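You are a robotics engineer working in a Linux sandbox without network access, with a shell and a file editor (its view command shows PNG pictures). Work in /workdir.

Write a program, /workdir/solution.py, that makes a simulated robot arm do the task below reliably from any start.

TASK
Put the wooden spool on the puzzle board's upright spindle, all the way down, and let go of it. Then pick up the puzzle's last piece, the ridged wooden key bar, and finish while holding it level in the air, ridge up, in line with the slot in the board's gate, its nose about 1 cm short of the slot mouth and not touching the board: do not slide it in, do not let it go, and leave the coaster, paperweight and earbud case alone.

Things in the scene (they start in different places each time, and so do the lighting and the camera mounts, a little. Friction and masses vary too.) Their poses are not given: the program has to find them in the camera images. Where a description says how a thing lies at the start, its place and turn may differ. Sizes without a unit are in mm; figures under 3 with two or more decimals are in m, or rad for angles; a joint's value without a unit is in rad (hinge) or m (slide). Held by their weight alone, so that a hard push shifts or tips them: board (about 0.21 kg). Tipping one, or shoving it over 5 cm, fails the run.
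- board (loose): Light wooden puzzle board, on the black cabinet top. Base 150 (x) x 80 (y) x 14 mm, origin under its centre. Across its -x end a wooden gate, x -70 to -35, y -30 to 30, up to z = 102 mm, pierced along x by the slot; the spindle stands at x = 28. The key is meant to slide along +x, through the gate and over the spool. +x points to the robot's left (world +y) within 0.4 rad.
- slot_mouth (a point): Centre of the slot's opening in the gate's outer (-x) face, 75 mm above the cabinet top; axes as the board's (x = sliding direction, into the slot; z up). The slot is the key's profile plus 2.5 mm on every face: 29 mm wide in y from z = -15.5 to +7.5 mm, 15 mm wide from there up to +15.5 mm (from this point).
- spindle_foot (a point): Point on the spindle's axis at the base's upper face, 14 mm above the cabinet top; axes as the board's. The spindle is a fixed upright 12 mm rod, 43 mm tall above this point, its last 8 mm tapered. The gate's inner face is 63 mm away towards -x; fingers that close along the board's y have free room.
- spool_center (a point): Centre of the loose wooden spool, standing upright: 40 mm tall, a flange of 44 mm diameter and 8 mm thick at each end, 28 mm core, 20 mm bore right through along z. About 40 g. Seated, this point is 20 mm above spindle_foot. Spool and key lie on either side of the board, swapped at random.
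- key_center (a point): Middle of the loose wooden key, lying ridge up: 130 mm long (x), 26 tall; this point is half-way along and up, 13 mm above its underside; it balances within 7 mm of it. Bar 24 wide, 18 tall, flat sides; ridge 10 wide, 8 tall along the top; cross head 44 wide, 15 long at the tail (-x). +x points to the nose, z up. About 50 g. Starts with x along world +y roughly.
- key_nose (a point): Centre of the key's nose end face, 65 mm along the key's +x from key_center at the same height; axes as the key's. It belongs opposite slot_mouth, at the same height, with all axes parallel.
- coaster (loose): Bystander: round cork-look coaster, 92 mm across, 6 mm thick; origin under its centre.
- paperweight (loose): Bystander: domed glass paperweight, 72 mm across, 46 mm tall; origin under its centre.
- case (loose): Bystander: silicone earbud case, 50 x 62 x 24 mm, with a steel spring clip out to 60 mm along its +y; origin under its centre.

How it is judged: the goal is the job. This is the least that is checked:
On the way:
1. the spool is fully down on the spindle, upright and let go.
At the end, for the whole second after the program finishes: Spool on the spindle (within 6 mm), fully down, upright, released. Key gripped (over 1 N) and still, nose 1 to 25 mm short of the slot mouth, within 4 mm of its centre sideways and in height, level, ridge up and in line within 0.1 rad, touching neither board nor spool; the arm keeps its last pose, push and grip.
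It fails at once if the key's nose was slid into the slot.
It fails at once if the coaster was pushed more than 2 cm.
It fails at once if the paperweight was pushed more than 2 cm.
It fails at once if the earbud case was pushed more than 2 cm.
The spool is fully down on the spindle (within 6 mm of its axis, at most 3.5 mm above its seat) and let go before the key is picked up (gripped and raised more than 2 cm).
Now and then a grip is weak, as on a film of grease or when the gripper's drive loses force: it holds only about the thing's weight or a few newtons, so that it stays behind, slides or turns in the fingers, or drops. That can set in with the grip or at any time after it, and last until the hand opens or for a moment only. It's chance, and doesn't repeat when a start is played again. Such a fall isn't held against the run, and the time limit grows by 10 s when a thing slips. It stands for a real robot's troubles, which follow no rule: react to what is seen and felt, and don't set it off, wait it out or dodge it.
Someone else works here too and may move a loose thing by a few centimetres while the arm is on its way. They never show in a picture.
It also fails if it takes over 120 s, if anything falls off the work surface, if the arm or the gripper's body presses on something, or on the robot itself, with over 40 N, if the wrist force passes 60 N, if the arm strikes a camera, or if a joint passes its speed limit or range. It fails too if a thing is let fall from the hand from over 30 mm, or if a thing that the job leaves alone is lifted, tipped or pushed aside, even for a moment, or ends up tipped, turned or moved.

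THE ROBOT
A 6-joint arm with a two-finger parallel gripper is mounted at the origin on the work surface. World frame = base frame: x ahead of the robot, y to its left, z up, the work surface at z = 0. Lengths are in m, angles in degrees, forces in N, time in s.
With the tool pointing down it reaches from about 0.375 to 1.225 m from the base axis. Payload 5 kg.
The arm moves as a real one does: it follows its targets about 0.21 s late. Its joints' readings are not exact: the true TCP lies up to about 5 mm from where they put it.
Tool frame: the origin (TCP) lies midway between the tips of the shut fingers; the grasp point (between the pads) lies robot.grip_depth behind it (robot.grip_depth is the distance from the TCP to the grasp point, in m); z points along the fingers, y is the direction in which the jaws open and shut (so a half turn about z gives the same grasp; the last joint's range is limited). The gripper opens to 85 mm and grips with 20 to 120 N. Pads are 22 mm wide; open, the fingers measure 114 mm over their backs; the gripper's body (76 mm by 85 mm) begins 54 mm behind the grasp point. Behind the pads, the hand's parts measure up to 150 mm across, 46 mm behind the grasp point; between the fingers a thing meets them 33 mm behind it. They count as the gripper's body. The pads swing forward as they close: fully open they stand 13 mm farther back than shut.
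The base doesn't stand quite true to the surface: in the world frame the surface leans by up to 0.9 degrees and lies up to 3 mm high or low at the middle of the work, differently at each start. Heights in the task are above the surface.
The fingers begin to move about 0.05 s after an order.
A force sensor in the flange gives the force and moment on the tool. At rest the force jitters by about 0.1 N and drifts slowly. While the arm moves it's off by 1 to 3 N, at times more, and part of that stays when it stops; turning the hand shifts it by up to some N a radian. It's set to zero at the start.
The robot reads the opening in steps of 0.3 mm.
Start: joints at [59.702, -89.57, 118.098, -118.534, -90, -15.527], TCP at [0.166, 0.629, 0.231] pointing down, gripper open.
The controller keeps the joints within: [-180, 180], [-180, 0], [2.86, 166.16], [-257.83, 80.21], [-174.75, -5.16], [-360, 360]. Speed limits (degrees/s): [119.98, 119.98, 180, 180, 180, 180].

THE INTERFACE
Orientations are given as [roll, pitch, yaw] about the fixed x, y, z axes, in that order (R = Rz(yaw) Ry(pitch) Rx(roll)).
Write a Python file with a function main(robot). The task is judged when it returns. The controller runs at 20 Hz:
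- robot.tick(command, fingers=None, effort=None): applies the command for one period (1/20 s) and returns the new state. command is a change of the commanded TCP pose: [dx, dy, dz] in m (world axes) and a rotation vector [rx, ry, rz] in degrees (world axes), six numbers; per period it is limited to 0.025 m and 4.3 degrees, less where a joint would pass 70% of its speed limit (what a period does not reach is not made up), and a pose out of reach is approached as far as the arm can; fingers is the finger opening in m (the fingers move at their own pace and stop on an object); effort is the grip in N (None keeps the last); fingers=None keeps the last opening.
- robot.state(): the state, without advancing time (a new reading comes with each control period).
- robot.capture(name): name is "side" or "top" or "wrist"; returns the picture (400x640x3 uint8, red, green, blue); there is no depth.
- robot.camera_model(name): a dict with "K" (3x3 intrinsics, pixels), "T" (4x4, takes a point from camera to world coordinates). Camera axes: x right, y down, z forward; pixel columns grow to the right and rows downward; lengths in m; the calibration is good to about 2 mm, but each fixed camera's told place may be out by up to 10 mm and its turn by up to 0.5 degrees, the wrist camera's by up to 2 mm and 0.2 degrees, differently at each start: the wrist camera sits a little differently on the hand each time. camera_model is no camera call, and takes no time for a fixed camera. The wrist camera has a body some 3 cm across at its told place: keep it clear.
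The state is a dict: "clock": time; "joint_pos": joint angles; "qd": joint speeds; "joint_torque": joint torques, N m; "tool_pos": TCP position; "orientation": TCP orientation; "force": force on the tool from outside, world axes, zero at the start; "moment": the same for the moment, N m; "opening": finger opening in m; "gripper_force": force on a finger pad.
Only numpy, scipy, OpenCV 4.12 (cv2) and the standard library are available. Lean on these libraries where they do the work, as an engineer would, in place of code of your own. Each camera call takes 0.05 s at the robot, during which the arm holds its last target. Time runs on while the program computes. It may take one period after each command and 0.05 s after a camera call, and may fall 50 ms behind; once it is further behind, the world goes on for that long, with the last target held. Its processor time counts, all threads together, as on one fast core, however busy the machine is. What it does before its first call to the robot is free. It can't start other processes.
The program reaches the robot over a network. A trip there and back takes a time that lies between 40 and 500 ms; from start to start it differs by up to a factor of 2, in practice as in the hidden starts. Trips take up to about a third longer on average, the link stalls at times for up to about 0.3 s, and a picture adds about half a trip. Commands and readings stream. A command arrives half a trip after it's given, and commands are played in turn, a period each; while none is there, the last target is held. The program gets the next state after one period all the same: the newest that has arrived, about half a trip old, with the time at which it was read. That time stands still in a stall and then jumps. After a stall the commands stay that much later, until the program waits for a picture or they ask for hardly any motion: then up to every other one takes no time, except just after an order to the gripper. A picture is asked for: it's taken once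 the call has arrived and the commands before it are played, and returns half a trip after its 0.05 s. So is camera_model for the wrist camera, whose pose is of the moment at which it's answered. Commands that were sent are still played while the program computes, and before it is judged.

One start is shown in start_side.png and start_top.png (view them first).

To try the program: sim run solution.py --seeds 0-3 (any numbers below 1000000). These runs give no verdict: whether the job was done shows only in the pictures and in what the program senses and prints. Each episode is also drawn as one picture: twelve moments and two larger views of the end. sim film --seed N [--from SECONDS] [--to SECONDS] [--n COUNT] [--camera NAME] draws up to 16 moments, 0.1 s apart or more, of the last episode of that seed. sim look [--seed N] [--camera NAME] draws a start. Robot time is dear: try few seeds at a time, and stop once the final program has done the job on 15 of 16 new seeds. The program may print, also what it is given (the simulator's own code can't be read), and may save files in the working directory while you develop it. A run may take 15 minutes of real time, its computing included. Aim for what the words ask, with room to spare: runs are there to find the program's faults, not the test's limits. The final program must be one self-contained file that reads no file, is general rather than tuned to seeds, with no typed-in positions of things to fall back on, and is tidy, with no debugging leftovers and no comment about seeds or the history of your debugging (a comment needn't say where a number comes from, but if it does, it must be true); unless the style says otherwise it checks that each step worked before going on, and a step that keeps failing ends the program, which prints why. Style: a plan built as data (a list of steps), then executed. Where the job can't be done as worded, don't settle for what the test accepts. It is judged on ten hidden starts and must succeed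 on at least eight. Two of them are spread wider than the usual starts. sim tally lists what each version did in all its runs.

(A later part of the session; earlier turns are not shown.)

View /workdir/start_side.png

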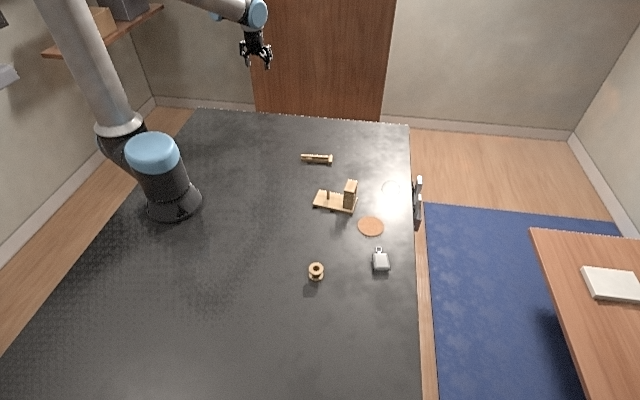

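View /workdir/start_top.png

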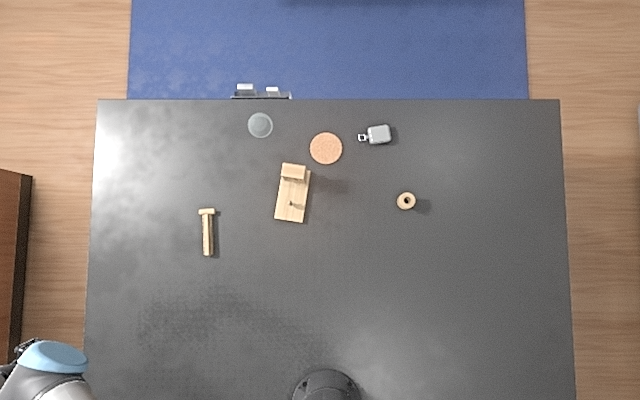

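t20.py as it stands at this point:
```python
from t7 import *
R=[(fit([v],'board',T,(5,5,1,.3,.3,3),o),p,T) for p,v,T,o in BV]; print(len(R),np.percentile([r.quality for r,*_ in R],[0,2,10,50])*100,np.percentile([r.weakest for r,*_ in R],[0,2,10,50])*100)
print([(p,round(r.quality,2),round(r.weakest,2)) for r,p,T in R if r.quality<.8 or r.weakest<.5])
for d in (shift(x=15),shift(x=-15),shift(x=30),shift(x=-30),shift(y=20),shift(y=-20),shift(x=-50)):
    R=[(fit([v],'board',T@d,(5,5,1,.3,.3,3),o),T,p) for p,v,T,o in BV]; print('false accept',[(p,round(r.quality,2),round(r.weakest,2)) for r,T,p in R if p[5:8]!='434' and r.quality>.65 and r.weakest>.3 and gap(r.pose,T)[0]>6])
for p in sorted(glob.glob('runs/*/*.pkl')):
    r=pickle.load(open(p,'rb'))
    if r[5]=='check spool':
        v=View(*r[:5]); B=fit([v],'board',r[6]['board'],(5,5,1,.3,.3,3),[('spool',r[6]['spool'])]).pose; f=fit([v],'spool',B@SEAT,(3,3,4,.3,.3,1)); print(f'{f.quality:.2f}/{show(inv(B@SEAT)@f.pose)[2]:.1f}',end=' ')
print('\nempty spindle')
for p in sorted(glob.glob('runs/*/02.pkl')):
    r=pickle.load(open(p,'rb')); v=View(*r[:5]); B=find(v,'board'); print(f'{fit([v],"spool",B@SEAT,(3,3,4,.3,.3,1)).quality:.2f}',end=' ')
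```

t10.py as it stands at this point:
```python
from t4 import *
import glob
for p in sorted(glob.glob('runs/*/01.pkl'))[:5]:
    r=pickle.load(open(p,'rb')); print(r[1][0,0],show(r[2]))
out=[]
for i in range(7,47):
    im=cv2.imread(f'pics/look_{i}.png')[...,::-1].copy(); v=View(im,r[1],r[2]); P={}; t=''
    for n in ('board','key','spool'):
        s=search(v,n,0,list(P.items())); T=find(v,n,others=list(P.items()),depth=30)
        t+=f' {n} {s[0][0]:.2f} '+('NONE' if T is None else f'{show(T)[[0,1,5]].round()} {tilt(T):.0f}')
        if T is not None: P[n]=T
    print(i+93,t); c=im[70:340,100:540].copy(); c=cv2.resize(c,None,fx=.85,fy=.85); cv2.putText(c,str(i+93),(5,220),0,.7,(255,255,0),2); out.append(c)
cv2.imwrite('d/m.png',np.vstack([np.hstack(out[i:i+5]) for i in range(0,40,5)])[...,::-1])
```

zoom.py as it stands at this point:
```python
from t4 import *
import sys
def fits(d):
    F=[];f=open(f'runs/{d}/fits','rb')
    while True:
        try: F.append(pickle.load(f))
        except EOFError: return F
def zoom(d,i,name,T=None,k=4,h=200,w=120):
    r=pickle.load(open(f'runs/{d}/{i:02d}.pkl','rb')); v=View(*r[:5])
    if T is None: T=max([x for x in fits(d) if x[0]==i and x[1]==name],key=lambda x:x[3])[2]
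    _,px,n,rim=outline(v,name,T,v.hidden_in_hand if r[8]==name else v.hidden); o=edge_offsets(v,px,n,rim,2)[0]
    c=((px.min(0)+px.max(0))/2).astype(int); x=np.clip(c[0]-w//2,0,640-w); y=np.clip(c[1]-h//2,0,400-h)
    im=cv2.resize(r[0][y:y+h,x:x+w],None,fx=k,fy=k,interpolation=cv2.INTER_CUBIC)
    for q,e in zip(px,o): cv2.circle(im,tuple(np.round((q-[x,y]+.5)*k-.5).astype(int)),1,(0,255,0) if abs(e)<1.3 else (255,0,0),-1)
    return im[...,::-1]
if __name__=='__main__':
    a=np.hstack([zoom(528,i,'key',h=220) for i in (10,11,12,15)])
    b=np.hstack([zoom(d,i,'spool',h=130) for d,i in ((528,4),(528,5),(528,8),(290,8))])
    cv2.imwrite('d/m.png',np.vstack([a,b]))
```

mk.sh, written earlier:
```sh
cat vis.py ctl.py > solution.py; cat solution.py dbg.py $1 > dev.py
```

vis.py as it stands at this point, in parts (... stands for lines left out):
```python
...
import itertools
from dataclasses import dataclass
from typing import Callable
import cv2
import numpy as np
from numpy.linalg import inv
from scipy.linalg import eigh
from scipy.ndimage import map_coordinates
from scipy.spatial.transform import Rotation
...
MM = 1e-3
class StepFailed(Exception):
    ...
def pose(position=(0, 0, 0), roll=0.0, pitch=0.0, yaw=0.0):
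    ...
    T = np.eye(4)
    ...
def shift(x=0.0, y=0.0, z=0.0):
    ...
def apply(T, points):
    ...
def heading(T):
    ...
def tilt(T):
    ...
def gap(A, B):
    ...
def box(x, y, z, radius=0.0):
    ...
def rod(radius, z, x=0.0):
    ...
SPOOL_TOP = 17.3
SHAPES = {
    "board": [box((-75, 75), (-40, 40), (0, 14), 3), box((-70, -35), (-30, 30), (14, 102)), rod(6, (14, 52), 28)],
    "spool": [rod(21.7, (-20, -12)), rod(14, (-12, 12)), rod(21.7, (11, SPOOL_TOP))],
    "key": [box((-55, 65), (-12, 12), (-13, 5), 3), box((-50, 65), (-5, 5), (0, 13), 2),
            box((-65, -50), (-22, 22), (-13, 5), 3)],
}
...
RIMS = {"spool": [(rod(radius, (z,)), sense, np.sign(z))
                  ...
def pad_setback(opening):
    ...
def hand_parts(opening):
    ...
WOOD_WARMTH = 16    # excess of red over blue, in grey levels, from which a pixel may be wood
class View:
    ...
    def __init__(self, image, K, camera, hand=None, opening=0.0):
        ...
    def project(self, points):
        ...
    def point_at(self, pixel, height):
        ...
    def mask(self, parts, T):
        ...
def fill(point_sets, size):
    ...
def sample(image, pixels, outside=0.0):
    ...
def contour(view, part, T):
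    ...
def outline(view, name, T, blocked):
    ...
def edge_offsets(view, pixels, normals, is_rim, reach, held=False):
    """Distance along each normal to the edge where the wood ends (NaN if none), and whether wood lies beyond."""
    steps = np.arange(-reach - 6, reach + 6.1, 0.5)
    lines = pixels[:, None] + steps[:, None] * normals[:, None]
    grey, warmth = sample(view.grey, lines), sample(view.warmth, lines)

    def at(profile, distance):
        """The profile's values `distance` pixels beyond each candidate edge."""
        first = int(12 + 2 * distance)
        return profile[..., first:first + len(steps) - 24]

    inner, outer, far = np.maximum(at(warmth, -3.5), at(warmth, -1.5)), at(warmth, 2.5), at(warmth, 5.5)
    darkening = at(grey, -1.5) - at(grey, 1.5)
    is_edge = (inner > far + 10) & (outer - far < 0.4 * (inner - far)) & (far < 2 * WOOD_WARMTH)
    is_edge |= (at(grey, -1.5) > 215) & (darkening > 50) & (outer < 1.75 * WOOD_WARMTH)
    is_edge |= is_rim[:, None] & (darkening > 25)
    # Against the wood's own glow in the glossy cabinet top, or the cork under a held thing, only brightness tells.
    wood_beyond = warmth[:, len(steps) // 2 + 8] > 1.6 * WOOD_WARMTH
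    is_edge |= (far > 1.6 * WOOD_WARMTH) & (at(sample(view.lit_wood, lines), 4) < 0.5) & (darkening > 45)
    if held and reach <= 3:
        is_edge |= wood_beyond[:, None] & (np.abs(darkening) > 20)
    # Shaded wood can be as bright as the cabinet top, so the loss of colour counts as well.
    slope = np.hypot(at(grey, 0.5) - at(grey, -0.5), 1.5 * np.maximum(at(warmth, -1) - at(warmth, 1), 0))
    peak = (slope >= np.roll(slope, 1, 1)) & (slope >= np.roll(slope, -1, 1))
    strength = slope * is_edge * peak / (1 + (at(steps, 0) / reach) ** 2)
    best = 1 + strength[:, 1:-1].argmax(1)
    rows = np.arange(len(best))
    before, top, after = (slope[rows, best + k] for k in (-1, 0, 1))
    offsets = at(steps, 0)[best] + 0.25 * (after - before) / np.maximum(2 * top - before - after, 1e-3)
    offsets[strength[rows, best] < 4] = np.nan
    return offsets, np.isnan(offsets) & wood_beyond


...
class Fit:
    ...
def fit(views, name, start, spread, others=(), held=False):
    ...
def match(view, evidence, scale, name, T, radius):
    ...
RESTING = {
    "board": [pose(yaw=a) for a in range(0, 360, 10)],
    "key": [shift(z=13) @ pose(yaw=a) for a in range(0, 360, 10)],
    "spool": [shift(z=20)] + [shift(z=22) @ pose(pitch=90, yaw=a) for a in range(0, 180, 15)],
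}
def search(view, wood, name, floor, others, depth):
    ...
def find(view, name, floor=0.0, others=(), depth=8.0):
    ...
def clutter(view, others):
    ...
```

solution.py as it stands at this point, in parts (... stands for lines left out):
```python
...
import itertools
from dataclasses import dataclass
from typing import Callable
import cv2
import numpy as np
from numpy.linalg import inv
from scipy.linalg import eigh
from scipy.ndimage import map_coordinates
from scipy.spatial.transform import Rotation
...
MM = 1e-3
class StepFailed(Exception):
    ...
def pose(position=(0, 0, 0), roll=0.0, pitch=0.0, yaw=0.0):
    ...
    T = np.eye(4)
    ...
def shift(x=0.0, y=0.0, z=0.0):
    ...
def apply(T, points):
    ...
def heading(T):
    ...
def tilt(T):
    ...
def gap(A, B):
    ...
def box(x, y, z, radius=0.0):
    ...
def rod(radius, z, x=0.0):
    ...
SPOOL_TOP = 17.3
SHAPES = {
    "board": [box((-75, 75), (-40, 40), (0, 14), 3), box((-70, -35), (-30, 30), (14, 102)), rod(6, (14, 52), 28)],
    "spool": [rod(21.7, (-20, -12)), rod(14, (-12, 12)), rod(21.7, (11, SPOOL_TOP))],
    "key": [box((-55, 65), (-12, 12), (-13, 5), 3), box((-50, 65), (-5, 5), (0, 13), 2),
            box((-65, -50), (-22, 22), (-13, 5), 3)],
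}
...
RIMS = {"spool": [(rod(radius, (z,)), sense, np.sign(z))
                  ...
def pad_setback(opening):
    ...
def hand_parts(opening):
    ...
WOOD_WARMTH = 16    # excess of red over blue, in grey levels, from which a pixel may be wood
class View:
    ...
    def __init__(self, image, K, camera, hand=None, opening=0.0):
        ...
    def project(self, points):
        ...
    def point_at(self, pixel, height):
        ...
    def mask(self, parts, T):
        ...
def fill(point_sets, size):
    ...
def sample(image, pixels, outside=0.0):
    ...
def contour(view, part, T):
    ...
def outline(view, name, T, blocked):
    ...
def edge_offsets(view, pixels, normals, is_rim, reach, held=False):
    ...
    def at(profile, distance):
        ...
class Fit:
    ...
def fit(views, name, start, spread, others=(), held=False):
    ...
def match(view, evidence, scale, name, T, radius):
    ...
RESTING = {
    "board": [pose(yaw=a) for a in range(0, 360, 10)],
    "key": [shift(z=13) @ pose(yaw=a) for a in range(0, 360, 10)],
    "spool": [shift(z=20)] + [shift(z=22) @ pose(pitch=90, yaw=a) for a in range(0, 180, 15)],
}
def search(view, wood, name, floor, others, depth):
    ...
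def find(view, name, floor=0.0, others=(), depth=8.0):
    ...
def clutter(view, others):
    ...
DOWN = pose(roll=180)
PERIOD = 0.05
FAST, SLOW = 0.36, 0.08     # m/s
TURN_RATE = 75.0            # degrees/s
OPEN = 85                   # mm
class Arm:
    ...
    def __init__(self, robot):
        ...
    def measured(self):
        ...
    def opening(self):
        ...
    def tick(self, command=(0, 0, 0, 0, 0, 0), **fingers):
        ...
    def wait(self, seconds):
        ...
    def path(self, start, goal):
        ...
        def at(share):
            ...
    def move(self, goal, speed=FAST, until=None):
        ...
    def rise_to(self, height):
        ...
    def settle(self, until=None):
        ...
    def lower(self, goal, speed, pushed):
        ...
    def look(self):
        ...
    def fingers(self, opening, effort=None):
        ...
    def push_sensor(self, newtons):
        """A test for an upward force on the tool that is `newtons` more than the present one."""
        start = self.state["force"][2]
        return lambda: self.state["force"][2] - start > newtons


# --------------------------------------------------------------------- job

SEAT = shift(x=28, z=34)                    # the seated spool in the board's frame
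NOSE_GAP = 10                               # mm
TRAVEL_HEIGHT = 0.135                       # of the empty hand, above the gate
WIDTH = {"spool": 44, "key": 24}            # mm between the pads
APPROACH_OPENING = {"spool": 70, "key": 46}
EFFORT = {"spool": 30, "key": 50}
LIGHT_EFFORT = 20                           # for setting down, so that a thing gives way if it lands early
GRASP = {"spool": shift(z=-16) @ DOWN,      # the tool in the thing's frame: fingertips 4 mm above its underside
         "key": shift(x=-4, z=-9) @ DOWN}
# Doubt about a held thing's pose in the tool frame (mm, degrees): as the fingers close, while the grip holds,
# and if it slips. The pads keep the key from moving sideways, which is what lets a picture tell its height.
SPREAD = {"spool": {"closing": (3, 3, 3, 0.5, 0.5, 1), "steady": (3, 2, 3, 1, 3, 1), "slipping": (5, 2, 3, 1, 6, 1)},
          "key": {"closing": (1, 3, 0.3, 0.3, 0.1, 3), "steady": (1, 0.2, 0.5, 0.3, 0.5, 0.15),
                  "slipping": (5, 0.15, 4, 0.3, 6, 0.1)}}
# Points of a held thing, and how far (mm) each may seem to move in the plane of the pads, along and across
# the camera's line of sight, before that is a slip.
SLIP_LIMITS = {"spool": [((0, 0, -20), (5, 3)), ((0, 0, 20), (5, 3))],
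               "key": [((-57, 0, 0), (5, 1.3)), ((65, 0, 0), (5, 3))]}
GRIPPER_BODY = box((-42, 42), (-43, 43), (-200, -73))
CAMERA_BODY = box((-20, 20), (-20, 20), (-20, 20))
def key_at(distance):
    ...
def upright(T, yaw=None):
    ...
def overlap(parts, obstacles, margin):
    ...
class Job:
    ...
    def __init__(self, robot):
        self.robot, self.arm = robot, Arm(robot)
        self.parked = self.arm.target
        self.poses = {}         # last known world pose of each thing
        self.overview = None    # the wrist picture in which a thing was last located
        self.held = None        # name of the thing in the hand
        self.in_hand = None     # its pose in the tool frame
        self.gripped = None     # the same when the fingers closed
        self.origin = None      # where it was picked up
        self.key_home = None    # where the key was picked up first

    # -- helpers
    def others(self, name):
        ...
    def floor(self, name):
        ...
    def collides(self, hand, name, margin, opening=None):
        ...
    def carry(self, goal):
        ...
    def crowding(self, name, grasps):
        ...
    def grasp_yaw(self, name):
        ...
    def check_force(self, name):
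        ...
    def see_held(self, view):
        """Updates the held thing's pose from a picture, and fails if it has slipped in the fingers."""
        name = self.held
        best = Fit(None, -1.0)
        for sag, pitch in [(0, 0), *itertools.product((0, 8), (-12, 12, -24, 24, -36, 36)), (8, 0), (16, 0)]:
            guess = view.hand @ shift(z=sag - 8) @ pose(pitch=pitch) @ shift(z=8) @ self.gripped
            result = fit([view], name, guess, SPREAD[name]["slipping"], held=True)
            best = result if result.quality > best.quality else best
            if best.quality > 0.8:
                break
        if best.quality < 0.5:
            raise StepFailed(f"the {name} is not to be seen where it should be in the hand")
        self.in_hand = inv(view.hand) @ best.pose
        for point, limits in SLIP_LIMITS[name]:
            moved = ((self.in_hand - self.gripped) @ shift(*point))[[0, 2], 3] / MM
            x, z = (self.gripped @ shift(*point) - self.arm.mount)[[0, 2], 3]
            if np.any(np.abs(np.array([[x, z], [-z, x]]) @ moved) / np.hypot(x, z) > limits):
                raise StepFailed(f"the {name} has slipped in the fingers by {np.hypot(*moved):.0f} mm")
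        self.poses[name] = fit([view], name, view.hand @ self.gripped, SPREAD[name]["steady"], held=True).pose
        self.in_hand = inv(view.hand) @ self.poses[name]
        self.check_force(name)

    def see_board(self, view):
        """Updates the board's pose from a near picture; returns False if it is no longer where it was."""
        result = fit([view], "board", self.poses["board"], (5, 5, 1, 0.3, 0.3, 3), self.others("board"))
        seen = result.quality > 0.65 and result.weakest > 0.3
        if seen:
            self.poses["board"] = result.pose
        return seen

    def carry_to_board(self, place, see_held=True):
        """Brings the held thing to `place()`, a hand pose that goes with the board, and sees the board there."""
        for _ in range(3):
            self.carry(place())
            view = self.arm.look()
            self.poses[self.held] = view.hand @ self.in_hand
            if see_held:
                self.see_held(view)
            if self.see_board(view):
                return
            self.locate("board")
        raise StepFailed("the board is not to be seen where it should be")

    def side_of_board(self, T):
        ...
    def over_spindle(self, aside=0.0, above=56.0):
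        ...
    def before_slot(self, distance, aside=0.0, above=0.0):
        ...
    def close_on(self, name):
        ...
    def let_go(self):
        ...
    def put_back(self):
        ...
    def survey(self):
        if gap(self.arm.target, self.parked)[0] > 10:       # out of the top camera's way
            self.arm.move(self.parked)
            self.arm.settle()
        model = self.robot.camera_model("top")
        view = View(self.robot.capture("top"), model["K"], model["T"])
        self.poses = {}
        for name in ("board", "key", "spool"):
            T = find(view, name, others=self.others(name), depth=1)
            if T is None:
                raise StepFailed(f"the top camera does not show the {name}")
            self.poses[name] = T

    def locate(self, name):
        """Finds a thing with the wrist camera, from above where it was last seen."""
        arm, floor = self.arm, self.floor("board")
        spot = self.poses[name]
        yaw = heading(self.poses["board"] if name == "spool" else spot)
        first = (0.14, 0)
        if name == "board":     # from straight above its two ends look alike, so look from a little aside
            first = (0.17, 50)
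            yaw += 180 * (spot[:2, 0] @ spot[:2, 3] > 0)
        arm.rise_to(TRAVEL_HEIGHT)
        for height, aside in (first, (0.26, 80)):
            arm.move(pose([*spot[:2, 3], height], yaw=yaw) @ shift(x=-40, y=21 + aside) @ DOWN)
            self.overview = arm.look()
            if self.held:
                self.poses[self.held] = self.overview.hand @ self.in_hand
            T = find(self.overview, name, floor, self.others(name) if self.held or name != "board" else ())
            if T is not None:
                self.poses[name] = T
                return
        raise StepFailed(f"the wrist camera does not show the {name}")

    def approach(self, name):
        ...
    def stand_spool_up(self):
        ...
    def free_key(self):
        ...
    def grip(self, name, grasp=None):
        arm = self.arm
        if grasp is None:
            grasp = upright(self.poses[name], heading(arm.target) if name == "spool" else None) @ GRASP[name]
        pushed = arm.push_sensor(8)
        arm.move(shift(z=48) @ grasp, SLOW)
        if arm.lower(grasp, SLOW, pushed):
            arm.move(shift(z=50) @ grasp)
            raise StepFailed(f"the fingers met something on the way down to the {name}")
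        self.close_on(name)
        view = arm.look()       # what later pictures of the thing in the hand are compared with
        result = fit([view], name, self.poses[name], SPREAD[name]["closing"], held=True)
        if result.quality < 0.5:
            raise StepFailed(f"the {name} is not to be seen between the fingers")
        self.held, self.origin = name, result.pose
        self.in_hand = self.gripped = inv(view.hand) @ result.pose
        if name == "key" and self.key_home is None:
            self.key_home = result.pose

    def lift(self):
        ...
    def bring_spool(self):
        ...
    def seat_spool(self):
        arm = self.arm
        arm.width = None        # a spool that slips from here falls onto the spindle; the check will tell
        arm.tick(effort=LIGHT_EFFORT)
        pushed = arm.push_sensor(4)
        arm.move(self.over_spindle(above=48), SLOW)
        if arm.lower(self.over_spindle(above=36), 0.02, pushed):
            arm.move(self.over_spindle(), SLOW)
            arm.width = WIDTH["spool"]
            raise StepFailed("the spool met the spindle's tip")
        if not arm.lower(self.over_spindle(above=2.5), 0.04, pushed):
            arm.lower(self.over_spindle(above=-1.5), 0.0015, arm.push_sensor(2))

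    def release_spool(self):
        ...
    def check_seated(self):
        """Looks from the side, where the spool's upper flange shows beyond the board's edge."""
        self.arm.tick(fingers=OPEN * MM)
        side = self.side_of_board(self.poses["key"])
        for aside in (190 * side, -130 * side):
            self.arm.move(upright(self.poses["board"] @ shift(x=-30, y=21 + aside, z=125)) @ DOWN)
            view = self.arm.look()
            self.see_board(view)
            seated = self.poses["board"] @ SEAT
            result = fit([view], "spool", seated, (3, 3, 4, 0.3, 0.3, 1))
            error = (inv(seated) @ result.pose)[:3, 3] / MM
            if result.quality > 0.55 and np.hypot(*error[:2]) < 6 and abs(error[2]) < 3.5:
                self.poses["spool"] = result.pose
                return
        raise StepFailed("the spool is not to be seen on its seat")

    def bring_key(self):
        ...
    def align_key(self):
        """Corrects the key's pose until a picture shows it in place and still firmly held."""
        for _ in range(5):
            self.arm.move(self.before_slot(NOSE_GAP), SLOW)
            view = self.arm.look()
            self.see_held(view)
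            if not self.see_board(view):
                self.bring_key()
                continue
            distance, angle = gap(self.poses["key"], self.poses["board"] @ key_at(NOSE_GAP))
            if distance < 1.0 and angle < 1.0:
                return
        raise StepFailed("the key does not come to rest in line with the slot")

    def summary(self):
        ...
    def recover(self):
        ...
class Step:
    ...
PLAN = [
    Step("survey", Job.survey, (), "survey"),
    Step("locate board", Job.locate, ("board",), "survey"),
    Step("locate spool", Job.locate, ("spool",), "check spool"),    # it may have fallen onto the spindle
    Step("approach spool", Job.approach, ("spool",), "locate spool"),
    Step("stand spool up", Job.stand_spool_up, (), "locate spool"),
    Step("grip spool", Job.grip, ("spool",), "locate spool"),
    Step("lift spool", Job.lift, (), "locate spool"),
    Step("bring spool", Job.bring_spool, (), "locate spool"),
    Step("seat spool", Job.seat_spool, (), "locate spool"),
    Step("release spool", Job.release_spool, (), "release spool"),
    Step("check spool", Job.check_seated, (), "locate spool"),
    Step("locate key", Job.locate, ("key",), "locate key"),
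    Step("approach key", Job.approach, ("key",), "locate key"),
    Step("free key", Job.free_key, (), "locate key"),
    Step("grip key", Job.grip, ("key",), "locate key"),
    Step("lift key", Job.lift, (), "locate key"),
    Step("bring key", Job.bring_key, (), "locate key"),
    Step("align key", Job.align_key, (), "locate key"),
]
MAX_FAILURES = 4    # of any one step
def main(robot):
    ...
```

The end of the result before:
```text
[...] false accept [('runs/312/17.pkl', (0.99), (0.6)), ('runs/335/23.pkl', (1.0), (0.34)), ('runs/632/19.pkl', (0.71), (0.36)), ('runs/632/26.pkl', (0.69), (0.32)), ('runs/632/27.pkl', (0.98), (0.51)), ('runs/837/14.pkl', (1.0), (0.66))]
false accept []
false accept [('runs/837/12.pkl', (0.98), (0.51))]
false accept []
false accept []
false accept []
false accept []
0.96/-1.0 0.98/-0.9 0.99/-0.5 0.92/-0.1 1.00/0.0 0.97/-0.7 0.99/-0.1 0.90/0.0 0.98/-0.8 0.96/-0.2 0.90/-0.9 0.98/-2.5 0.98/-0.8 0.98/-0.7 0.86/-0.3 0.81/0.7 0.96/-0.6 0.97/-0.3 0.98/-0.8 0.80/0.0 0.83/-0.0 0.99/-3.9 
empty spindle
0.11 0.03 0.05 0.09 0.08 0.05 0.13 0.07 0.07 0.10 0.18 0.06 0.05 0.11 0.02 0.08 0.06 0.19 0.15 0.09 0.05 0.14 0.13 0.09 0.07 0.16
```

```bash
cd /workdir; python3 - <<'E'
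def rep(a,b):
    global s
    assert a in s,a
    s=s.replace(a,b)
s=open('vis.py').read()
rep("""    is_edge |= (far > 1.6 * WOOD_WARMTH) & (at(sample(view.lit_wood, lines), 4) < 0.5) & (darkening > 45)
""","""    unlit = at(sample(view.lit_wood, lines), 4) < 0.5
    is_edge |= wood_beyond[:, None] & unlit & (darkening > (20 if reach <= 3 else 45))
""")
open('vis.py','w').write(s)
s=open('ctl.py').read()
rep('"closing": (1, 3, 0.3, 0.3, 0.1, 3)','"closing": (1, 2, 0.3, 0.3, 0.1, 0.4)')
open('ctl.py','w').write(s)
E
sh mk.sh; (python3 t12.py > d/o1 &  python3 t18.py > d/o2 2>&1 & python3 t20.py > d/o3; wait); cat d/o1 d/o2 d/o3 | sed 's/np.float64//g'
```

```text
runs/290/03.pkl spool [ 79.5 290.5 101.9]
runs/335/15.pkl key [ 72.9 277.9  61.5]
runs/508/03.pkl spool [ 76.6 275.6  72.8]
runs/508/11.pkl key [ 61.5 282.9  54.8]
runs/508/22.pkl key [ 66.5 285.2  49.2]
runs/508/33.pkl key [ 67.8 273.5  45.3]
runs/632/06.pkl spool [ 77.8 273.5  89.7]
runs/632/10.pkl spool [ 78.8 289.2 111.6]
flip 103 board
flip 112 board
flip 114 board
flip 138 board
wboard 26 score,quality,margin min [ 85.1 286.4  41.7] median [ 94.5 295.2  73.3]
wspool 35 score,quality,margin min [ 76.6 260.1  59.5] median [ 85.8 278.2  90.2]
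wkey 37 score,quality,margin min [ 61.5 273.5  45.3] median [ 91.7 296.9  67. ]
board 40 score,quality,margin min [ 93.1 271.8   0.1] median [ 95.4 294.6  29.1]
key 40 score,quality,margin min [ 83.1 234.2  16.3] median [ 88.1 287.1  32. ]
spool 40 score,quality,margin min [ 81.3 207.    0.1] median [ 89.8 256.1  28.9]
runs/432/14.pkl bring key [ 3.  -0.1  2.4  1.8 80.5] [ 4.   0.2  8.8 -0.3  0.1 -0.1]
runs/432/14.pkl bring key [ 3.  -0.1  2.4  1.9 80.5] [ 4.   0.2  8.8 -0.3  0.1 -0.1]
390 mean [ 0.3 -0.2  0.2  0.  96.3] std [0.5 0.2 0.8 0.4 4.7] max [  3.    0.9   3.    1.9 100. ] minq 78.125
0 0 flagged 0.01 nose err of rest 0.2 0.7
1.5 0 flagged 0.45 nose err of rest 1.1 1.2
2.5 0 flagged 1.0 nose err of rest nan nan
0 1.5 flagged 0.34 nose err of rest 1.5 2.1
0 -1.5 flagged 0.02 nose err of rest 1.4 1.9
0 2.5 flagged 0.98 nose err of rest 2.5 2.5
0 -2.5 flagged 0.7 nose err of rest 2.4 2.6
2 -2 flagged 0.14 nose err of rest 3.5 3.8
3 -3 flagged 0.98 nose err of rest 5.7 5.7
6 15 flagged 1.0 nose err of rest nan nan
10 -25 flagged 1.0 nose err of rest nan nan
149 [ 0.9 56.2 93.4 98.9] [ 0.   2.9 74.3 95.3]
[('runs/432/14.pkl', (0.7), (0.61)), ('runs/434/11.pkl', (0.1), (0.01)), ('runs/434/12.pkl', (0.58), (0.03)), ('runs/434/20.pkl', (0.03), (0.02)), ('runs/434/21.pkl', (0.01), (0.0))]
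false accept [('runs/312/17.pkl', (1.0), (0.61)), ('runs/335/23.pkl', (1.0), (0.48)), ('runs/632/19.pkl', (0.71), (0.37)), ('runs/632/26.pkl', (0.69), (0.32)), ('runs/632/27.pkl', (0.98), (0.57))]
false accept []
false accept [('runs/837/12.pkl', (0.98), (0.51))]
false accept []
false accept []
false accept []
false accept []
0.89/-1.6 0.98/-0.9 0.97/-0.7 0.93/-0.0 1.00/0.0 0.99/-1.1 0.99/-0.0 0.90/0.0 0.91/-1.2 0.94/-0.3 0.90/-1.1 0.99/-1.0 0.98/-1.3 0.98/-0.8 0.95/-0.8 0.81/0.6 0.96/-0.6 0.96/-0.3 0.89/-1.3 0.83/0.1 0.84/-0.3 0.99/-1.9 
empty spindle
0.18 0.05 0.15 0.11 0.09 0.08 0.15 0.08 0.08 0.12 0.19 0.09 0.07 0.11 0.02 0.08 0.08 0.17 0.15 0.09 0.09 0.14 0.19 0.10 0.09 0.16
```

```bash
cd /workdir; python3 - <<'E'
def rep(a,b):
    global s
    assert a in s,a
    s=s.replace(a,b)
s=open('ctl.py').read()
rep("result.quality > best.quality else","result.quality > best.quality + 0.08 else")
rep('''    def carry_to_board(''','''    def board_in_place(self, view):
        """Checks the board in a near picture. If that fails, goes to find it from above and returns False."""
        if self.see_board(view) or self.board_confirmed:
            return True
        before = self.poses["board"]
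        self.locate("board")
        self.board_confirmed = gap(before, self.poses["board"])[0] < 5
        return False

    def carry_to_board(''')
rep("""            if self.see_board(view):
                return
            self.locate("board")
""","""            if self.board_in_place(view):
                return
""")
rep("""            if not self.see_board(view):
                self.bring_key()""","""            if not self.board_in_place(view):
                self.bring_key()""")
rep("# where the key was picked up first\n","# where the key was picked up first\n        self.board_confirmed = False    # seen unmoved from above during this carry, after a poor near picture\n")
rep("        self.held, self.origin = name, result.pose\n","        self.held, self.origin, self.board_confirmed = name, result.pose, False\n")
open('ctl.py','w').write(s)
E
sh mk.sh; awk 'length>120{print "long: "FNR}' solution.py; python3 t10.py 2>/dev/null | awk '{print $1,$(NF-4),$(NF-3),$(NF-2),$(NF-1),$NF}' | grep -v " 0$"; sim run solution.py --seeds 2000 | grep -v -E "drawn|printed:"
```

```text
426.00985214190536 6.6 1217.2 -173.1 0.3 -89.2]
426.00985214190536 11.1 1224.7 -173.1 -0.3 -89.6]
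426.00985214190536 2.9 1208.4 -174.5 0.5 -90.7]
426.00985214190536 5.5 1232. -174.1 0.6 -88.6]
426.00985214190536 4. 1215.3 -173.5 0.3 -91.7]
seed 2000: ran (49.3 s, 2.03 s of it while the program computed)
  peaks (forces smoothed over 0.04 s; joint_speed as a share of its limit): {'wrist_N': 13.99, 'joint_speed': 0.53}; upsets: ['spool was moved 18 mm at 3.5 s']
    Done after 47.6 s: as seen, the spool is 1.2 mm off the spindle's axis and -1.2 mm from its seat; the key's nose is 9.7 mm short of the slot, -0.4 mm aside, +0.2 mm up, 0.2 degrees out of line, gripped with 49 N.
1 run
```

```bash
cd /workdir; sim run solution.py --seeds 3000-3007 | grep -v -E "drawn|printed:" | sed 's/(forces smoothed.*limit)//'; sim run solution.py --seeds 3008-3015 | grep -v -E "drawn|printed:"| sed 's/(forces smoothed.*limit)//'; sim tally | tail -2; ls -t pics | head -16
```

```text
seed 3000: ran (45.56 s, 2.06 s of it while the program computed)
  peaks : {'wrist_N': 13.21, 'joint_speed': 0.49}; upsets: ['spool was moved 17 mm at 2.9 s']
    Done after 44.0 s: as seen, the spool is 1.5 mm off the spindle's axis and -3.9 mm from its seat; the key's nose is 10.0 mm short of the slot, +0.3 mm aside, -0.9 mm up, 0.4 degrees out of line, gripped with 50 N.
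seed 3001: ran (47.71 s, 1.77 s of it while the program computed)
  peaks : {'wrist_N': 6.68, 'joint_speed': 0.54}
    Done after 46.0 s: as seen, the spool is 2.5 mm off the spindle's axis and -0.4 mm from its seat; the key's nose is 9.7 mm short of the slot, +0.1 mm aside, +0.2 mm up, 0.2 degrees out of line, gripped with 50 N.
seed 3002: ran (44.72 s, 2.19 s of it while the program computed)
  peaks : {'wrist_N': 14.31, 'joint_speed': 0.57}
    Done after 43.1 s: as seen, the spool is 0.4 mm off the spindle's axis and -0.2 mm from its seat; the key's nose is 9.7 mm short of the slot, +0.2 mm aside, +0.0 mm up, 0.1 degrees out of line, gripped with 49 N.
seed 3003: ran (44.95 s, 2.11 s of it while the program computed)
  peaks : {'wrist_N': 18.06, 'joint_speed': 0.62}
    Done after 43.4 s: as seen, the spool is 1.4 mm off the spindle's axis and -1.0 mm from its seat; the key's nose is 9.8 mm short of the slot, +0.7 mm aside, -0.8 mm up, 0.4 degrees out of line, gripped with 49 N.
seed 3004: ran (48.99 s, 1.91 s of it while the program computed)
  peaks : {'wrist_N': 17.68, 'joint_speed': 0.54}
    Done after 47.2 s: as seen, the spool is 0.7 mm off the spindle's axis and -1.0 mm from its seat; the key's nose is 9.9 mm short of the slot, -0.7 mm aside, -0.0 mm up, 0.0 degrees out of line, gripped with 50 N.
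seed 3005: ran (43.59 s, 2.0 s of it while the program computed)
  peaks : {'wrist_N': 11.57, 'joint_speed': 0.54}; upsets: ['spool was moved 35 mm at 6.4 s']
    Done after 41.9 s: as seen, the spool is 1.3 mm off the spindle's axis and -0.3 mm from its seat; the key's nose is 10.0 mm short of the slot, -0.3 mm aside, -0.0 mm up, 0.2 degrees out of line, gripped with 50 N.
seed 3006: ran (48.55 s, 2.04 s of it while the program computed)
  peaks : {'wrist_N': 13.4, 'joint_speed': 0.49}; upsets: ['spool was moved 27 mm at 7.5 s']
    Done after 46.9 s: as seen, the spool is 2.1 mm off the spindle's axis and -1.6 mm from its seat; the key's nose is 9.9 mm short of the slot, -0.5 mm aside, -0.2 mm up, 0.1 degrees out of line, gripped with 49 N.
seed 3007: ran (48.83 s, 1.76 s of it while the program computed)
  peaks : {'wrist_N': 14.51, 'joint_speed': 0.53}; upsets: ['spool was moved 22 mm at 7.5 s']
    Done after 47.2 s: as seen, the spool is 2.1 mm off the spindle's axis and -1.5 mm from its seat; the key's nose is 9.9 mm short of the slot, -0.4 mm aside, +0.0 mm up, 0.1 degrees out of line, gripped with 50 N.
8 run
seed 3008: ran (43.37 s, 2.17 s of it while the program computed)
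  peaks : {'wrist_N': 12.51, 'joint_speed': 0.55}; upsets: ['spool was moved 26 mm at 6.4 s']
    Done after 41.8 s: as seen, the spool is 2.9 mm off the spindle's axis and -1.1 mm from its seat; the key's nose is 10.0 mm short of the slot, +0.6 mm aside, -0.7 mm up, 0.3 degrees out of line, gripped with 49 N.
seed 3009: ran (58.63 s, 2.48 s of it while the program computed)
  peaks : {'wrist_N': 16.57, 'joint_speed': 0.46}; upsets: ['spool was moved 21 mm at 8.4 s']
    39.5 s, grip key: the grip on the key fell to 5 N
    Done after 56.9 s: as seen, the spool is 1.3 mm off the spindle's axis and -0.0 mm from its seat; the key's nose is 9.8 mm short of the slot, -0.7 mm aside, +0.1 mm up, 0.2 degrees out of line, gripped with 50 N.
seed 3010: ran (50.36 s, 1.88 s of it while the program computed)
  peaks : {'wrist_N': 16.12, 'joint_speed': 0.49}; upsets: ['spool was moved 18 mm at 7.7 s']
    Done after 48.6 s: as seen, the spool is 1.8 mm off the spindle's axis and -0.7 mm from its seat; the key's nose is 9.9 mm short of the slot, -0.2 mm aside, -0.1 mm up, 0.1 degrees out of line, gripped with 49 N.
seed 3011: ran (43.93 s, 2.05 s of it while the program computed)
  peaks : {'wrist_N': 14.47, 'joint_speed': 0.54}; upsets: ['spool was moved 27 mm at 6.4 s']
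    Done after 42.3 s: as seen, the spool is 0.6 mm off the spindle's axis and -0.1 mm from its seat; the key's nose is 9.9 mm short of the slot, +0.1 mm aside, +0.0 mm up, 0.0 degrees out of line, gripped with 50 N.
seed 3012: ran (43.9 s, 2.27 s of it while the program computed)
  peaks : {'wrist_N': 9.34, 'joint_speed': 0.47}
    Done after 42.3 s: as seen, the spool is 3.2 mm off the spindle's axis and -1.2 mm from its seat; the key's nose is 10.0 mm short of the slot, +0.7 mm aside, -0.9 mm up, 0.5 degrees out of line, gripped with 50 N.
seed 3013: ran (51.37 s, 2.48 s of it while the program computed)
  peaks : {'wrist_N': 15.3, 'joint_speed': 0.48}
    Done after 49.6 s: as seen, the spool is 2.7 mm off the spindle's axis and -0.2 mm from its seat; the key's nose is 10.1 mm short of the slot, +0.2 mm aside, -0.2 mm up, 0.3 degrees out of line, gripped with 49 N.
seed 3014: ran (44.43 s, 2.27 s of it while the program computed)
  peaks : {'wrist_N': 7.57, 'joint_speed': 0.54}; upsets: ['spool was moved 22 mm at 7.1 s']
    Done after 42.8 s: as seen, the spool is 3.8 mm off the spindle's axis and -0.5 mm from its seat; the key's nose is 9.9 mm short of the slot, +0.1 mm aside, +0.0 mm up, 0.2 degrees out of line, gripped with 49 N.
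seed 3015: ran (42.32 s, 1.77 s of it while the program computed)
  peaks : {'wrist_N': 13.58, 'joint_speed': 0.54}; upsets: ['spool was moved 17 mm at 5.7 s']
    Done after 40.8 s: as seen, the spool is 0.5 mm off the spindle's axis and -0.1 mm from its seat; the key's nose is 9.7 mm short of the slot, +0.4 mm aside, +0.1 mm up, 0.2 degrees out of line, gripped with 50 N.
8 run
version 16, dev.py: 3 runs, on seeds 2000,2010,2015; peak wrist force 19 N, highest fall 0 mm, largest shift of a thing to be left alone 0 mm
version 17, solution.py as it stands: 17 runs, on seeds 2000,3000-3015; peak wrist force 18 N, highest fall 0 mm, largest shift of a thing to be left alone 0 mm
film_78_3015.png
film_78_3014.png
film_78_3013.png
film_78_3012.png
film_78_3011.png
film_78_3010.png
film_78_3009.png
film_78_3008.png
film_70_3007.png
film_70_3006.png
film_70_3005.png
film_70_3004.png
film_70_3003.png
film_70_3002.png
film_70_3001.png
film_70_3000.png
```

```bash
cd /workdir; python3 -c "
import cv2,glob,numpy as np
f=sorted(glob.glob('pics/film_7[08]_30*.png'),key=lambda p:p[-8:]);o=[]
for p in f:
    im=cv2.imread(p)[675:]; o.append(np.hstack([cv2.resize(im[:,60:480],(280,300)),cv2.resize(im[60:340,800:1000],(200,300))]))
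cv2.imwrite('d/m.png',np.vstack([np.hstack(o[i:i+4]) for i in range(0,16,4)]))"; sh mk.sh cal.py; sim run dev.py --seeds 3000 | grep -vE "stand|free" | cut -c1-230
```

View /workdir/d/m.png

```text
seed 3000: ran (107.15 s, 4.17 s of it while the program computed)
  peaks (forces smoothed over 0.04 s; joint_speed as a share of its limit): {'wrist_N': 16.11, 'joint_speed': 0.49}; upsets: ['spool was moved 17 mm at 3.1 s']
  printed:
    DIR runs/948
      0.0 survey:  b1:0.88
      4.9 locate board: [522.4 103.7  -0.6   0.1   0.4 166.3] b2:0.99
      7.4 locate spool: [395.6 307.5  16.8   0.1  -0.2  -0.7] s3:0.95
      9.3 approach spool: [395.5 307.5  18.2   0.1  -0.4  -0.9] s4:0.94
     12.9 grip spool: hand [   0.2   -0.8   17.     0.2   -0.4 -167.2] o=42.6 g=9 s5:0.96
     14.7 lift spool: hand [   0.1   -0.8   16.9    0.3   -0.7 -167.3] o=42.6 g=8 s6:0.97 s6:0.97
    14.7 s, lift spool: the grip on the spool fell to 8 N
     20.9 locate spool: [396.2 307.5  16.9  -0.   -0.2  -1. ] s7:0.94
     22.8 approach spool: [396.3 307.8  17.1   0.   -0.4  -1. ] s8:0.92
     26.4 grip spool: hand [   0.9   -0.6   17.8    0.1   -0.5 -167.4] o=42.3 g=30 s9:0.93
     28.2 lift spool: hand [   1.    -0.8   17.9    0.3   -0.7 -167.4] o=42.3 g=30 s10:0.96 s10:0.97
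     31.6 bring spool: hand [   0.9   -0.8   17.8    0.2   -0.5 -167.3] o=42.3 g=30 rel [  27.9   -1.    89.9    0.4   -0.2 -167.4] B[524.4 103.8   0.4   0.1   0.4 165.8] s11:0.88 s11:0.88 b11:0.97 b12:0.98
     36.9 seat spool: hand [   0.9   -0.8   17.8    0.2   -0.5 -167.3] o=42.3 g=31 rel [  27.8   -0.    34.7    0.3   -0.2 -167.3] B[524.4 103.8   0.4   0.1   0.4 165.8] F[-7.3 -1.5  9.4] 
     38.2 release spool: [497.  110.7  34.2   0.1   0.4 165.8] 
     40.3 check spool: [496.4 111.1  33.    0.2   0.7 166.1] rel [25.3 -1.5 33.6 -0.   0.   0. ] B[520.8 103.3  -0.3   0.2   0.6 166. ] b13:0.99 s13:0.94
     42.5 locate key: [ 627.8 -308.2   17.2    0.    -0.  -170.1] k14:1.00
     44.4 approach key: [ 628.3 -308.    15.3    0.3    0.4 -170.3] k15:0.97
     47.3 grip key: [ 628.3 -308.    15.3    0.3    0.4 -170.3] 
    47.3 s, grip key: the grip on the key fell to 1 N
     50.1 locate key: [ 627.8 -307.5   17.    -0.    -0.  -170.1] k16:0.99
     52.0 approach key: [ 628.1 -307.3   15.5    0.3    0.5 -170.2] k17:0.97
     55.5 grip key: hand [ 3.4 -0.7  8.8  0.3  0.4 -0.1] o=22.6 g=50 k18:0.82
     57.4 lift key: hand [ 3.3 -0.7  8.6  0.3  0.3 -0.1] o=22.6 g=50 k19:0.89 k19:0.89
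     61.5 bring key: hand [ 4.5 -0.7  8.7  0.3  0.5 -0. ] o=22.6 g=50 rel [-149.2    0.6   73.3   -0.3    0.    -0.1] B[522.1 104.2   1.2   0.3   1.  166.3] k20:0.80 k20:0.53 k20:0.82 k20:0.48 k20:0.78 k20:0.42 k20:0.16 k20:0.52
     68.0 align key: hand [ 4.5 -0.8  8.7  0.3  0.5 -0. ] o=22.6 g=50 rel [-144.9    0.4   74.    -0.4    0.     0. ] B[522.  103.4   6.2   2.4   1.1 166.3] k22:0.79 k22:0.58 k22:0.82 k22:0.58 k22:0.53 k22:0.54 k22:0.14 k22:0.56
    68.0 s, align key: the key does not come to rest in line with the slot
     75.7 locate key: [ 629.  -306.7   17.2   -0.    -0.  -170.1] k27:1.00
     77.6 approach key: [ 628.9 -306.3   16.8    2.3   -0.1 -170.2] k28:0.98
     80.2 grip key: [ 628.9 -306.3   16.8    2.3   -0.1 -170.2] 
    80.2 s, grip key: the grip on the key fell to 3 N
     83.0 locate key: [ 629.5 -306.    17.    -0.    -0.  -170.1] k29:1.00
     85.1 approach key: [ 629.4 -305.4   16.1    2.2   -0.2 -170.3] k30:0.98
     88.8 grip key: hand [ 3.2 -0.9  8.7  2.2 -0.2 -0.1] o=22.6 g=50 k31:0.83
     90.6 lift key: hand [ 3.2 -0.9  8.6  2.2 -0.3 -0.2] o=22.6 g=50 k32:0.92 k32:0.83
     99.0 bring key: hand [ 4.6 -0.9  8.7  2.2 -0.2 -0.1] o=22.6 g=50 rel [-150.5    0.5   74.2   -0.    -0.2    0.1] B[522.2 104.1  -0.   -0.1   0.9 166.2] k33:0.85 k33:0.83 b33:0.56 b34:0.99 b34:0.99 b34:0.99 b34:0.27 b34:0.71
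    100.2 align key: hand [ 4.6 -0.9  8.7  2.2 -0.2 -0.1] o=22.6 g=50 rel [-145.    -0.3   74.7    0.1   -0.2    0.1] B[522.3 104.1  -0.1  -0.1   1.1 166.2] k37:0.83 k37:0.82 b37:0.99
    TOUCH key on gate nose 2.9:0.1 2.8:0.2 2.6:0.4 2.3:0.4 2.2:1.1 2.0:1.7 1.9:2.2
    Done after 105.6 s: as seen, the spool is 1.9 mm off the spindle's axis and -0.3 mm from its seat; the key's nose is 10.0 mm short of the slot, -0.2 mm aside, -0.1 mm up, 0.2 degrees out of line, gripped with 51 N.
seed 3000 drawn, picture: /workdir/pics/film_79_3000.png
1 run
```

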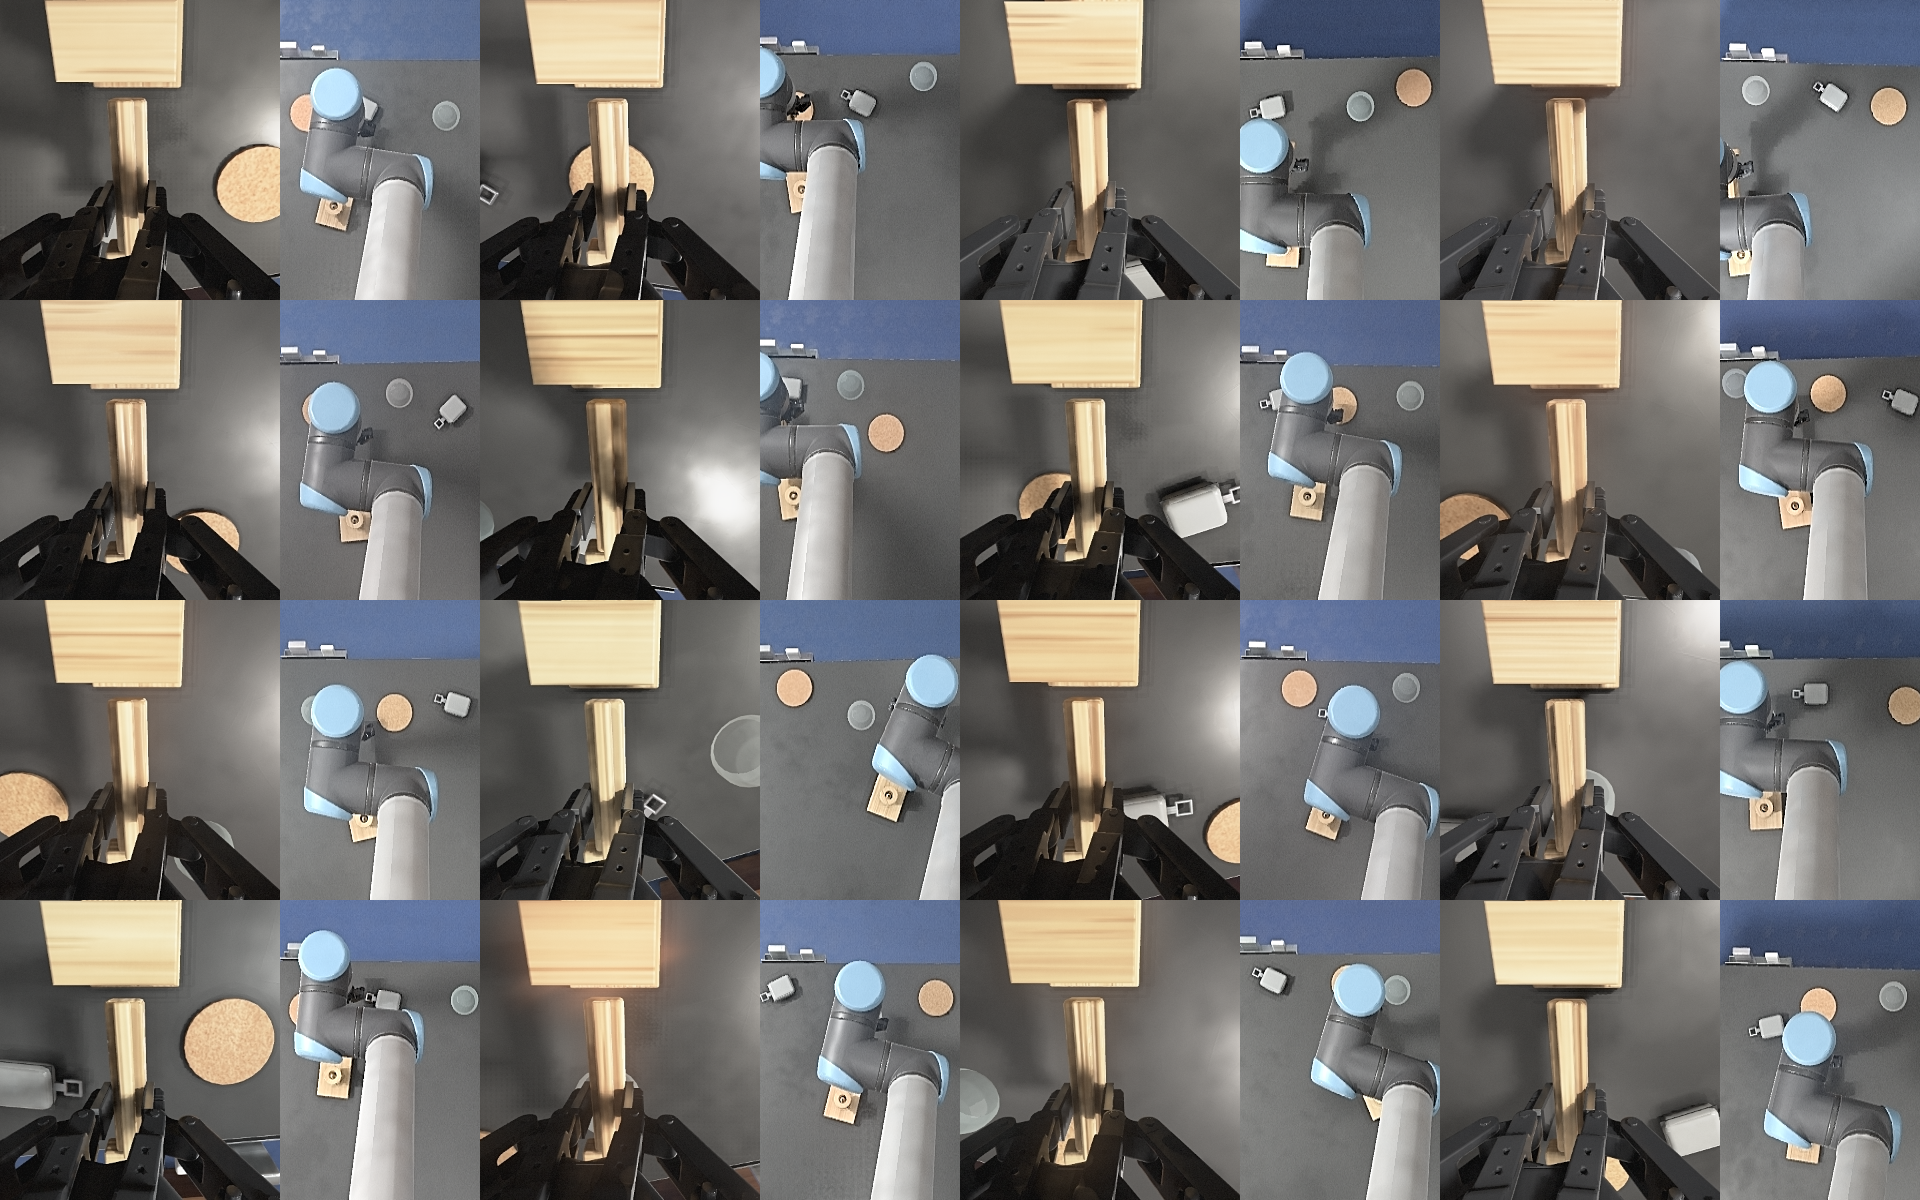

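```bash
cd /workdir; python3 - <<'E'
def rep(a,b):
    global s
    assert a in s,a
    s=s.replace(a,b)
s=open('ctl.py').read()
rep('''        """Updates the board's pose from a near picture; returns False if it is no longer where it was."""
        result = fit([view], "board", self.poses["board"], (5, 5, 1, 0.3, 0.3, 3), self.others("board"))
''','''        """Updates the board's pose from a near picture; returns False if it is no longer where it was.

        A near picture shows only part of the board, so height and tilt stay close to those seen from above.
        """
        result = fit([view], "board", self.board_located, (5, 5, 0.2, 0.08, 0.08, 3), self.others("board"))
''')
rep("""                self.poses[name] = T
                return
        raise StepFailed(f"the wrist""","""                self.poses[name] = T
                if name == "board":
                    self.board_located = T
                return
        raise StepFailed(f"the wrist""")
rep("        self.board_confirmed = False    #","        self.board_located = None       # the board's pose as the wrist camera saw it whole\n        self.board_confirmed = False    #")
rep("abs(error[2]) < 3.5","-6 < error[2] < 3.5")
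rep("above=2.5), 0.04","above=3), 0.04")
open('ctl.py','w').write(s)
E
sh mk.sh; cat > t21.py <<'E'
from zoom import *
import glob
Q=[];Z=[]
for d in sorted(glob.glob('runs/*')):
    ps=sorted(glob.glob(d+'/*.pkl')); R=[pickle.load(open(p,'rb')) for p in ps]
    if len(R)<8: continue
    B=find(View(*R[1][:5]),'board'); s=''
    for p,r in zip(ps,R):
        if r[5][:4] in('brin','seat','alig','chec') and r[3][2,3]<.15:
            v=View(*r[:5]); oth=[(n,T) for n,T in r[6].items() if n!='board' and n!=r[8]]+([(r[8],r[3]@r[7])] if r[8] else [])
            f=fit([v],'board',B,(5,5,.2,.08,.08,3),oth); Q.append((f.quality,f.weakest))
            if f.quality<.8 or f.weakest<.5: print('   low',p,r[5],round(f.quality,2),round(f.weakest,2))
            if r[5][:4]=='alig':
                m=lambda T:(inv(B@shift(x=-70,z=75))@T@shift(x=-70,z=75))[:3,3]*1e3
                s=f'anchored {m(f.pose)} free {m(fit([v],"board",B,(5,5,3,.1,.1,3),oth).pose)}'
    print(d,s)
print(np.percentile(Q,[0,5,50],axis=0)*100)
cv2.imwrite('d/m.png',np.hstack([zoom(948,i,'board',h=140,w=240,k=4) for i in (22,26)]))
E
python3 t21.py
```

View /workdir/d/m.png

```text
runs/177 anchored [-0.1  0.1  0.3] free [-0.1 -0.1  0.7]
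runs/252 
runs/271 anchored [-0.5 -0.3 -0.1] free [-0.5 -0.1 -0.4]
runs/290 anchored [ 0.1 -0.4 -0. ] free [ 0.1 -0.3 -0.1]
runs/312 anchored [-0.3 -0.3 -0. ] free [-0.3 -0.3 -0.1]
runs/335 anchored [-0.6 -0.7 -0. ] free [-0.6 -0.6 -0.2]
runs/369 anchored [-0.7 -1.  -0.3] free [-0.8 -0.6 -1.2]
runs/392 anchored [-0.3 -0.1  0.2] free [-0.2 -0.7  1.5]
runs/408 
runs/432 anchored [0.3 0.6 0.3] free [0.4 0.1 1.4]
runs/434 anchored [-0.2 -0.5  0.1] free [-0.1 -0.7  0.5]
runs/502 anchored [ 0.  -1.  -0.1] free [-0.  -1.  -0.2]
runs/508 
runs/528 anchored [ 0.2 -0.4 -0.1] free [ 0.2 -0.3 -0.4]
runs/574 anchored [-0.3 -0.6 -0. ] free [-0.3 -0.5 -0. ]
runs/596 anchored [-0.1 -0.7 -0.2] free [-0.2 -0.4 -0.8]
   low runs/632/27.pkl bring key 0.76 0.67
   low runs/632/28.pkl align key 0.8 0.72
runs/632 anchored [0.5 2.2 0.1] free [0.5 0.8 2.5]
runs/674 anchored [-0.2 -0.8 -0.3] free [-0.3 -0.2 -1.6]
runs/695 anchored [ 0.7 -0.1  0. ] free [ 0.7 -0.1  0. ]
runs/812 anchored [0.5 0.  0.2] free [ 0.5 -0.   0.5]
runs/837 anchored [ 0.1 -0.4 -0.2] free [ 0.1 -0.1 -0.7]
runs/929 
runs/948 anchored [0.3 0.5 0.3] free [0.3 0.2 1. ]
   low runs/982/13.pkl align key 0.77 0.59
runs/982 anchored [-0.3 -0.6 -0.3] free [-0.4 -0.  -1.5]
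runs/992 anchored [-0.7 -1.6 -0.2] free [-0.8 -0.8 -1.9]
[[76.2 55.3]
 [85.2 67.3]
 [97.9 94.5]]
```

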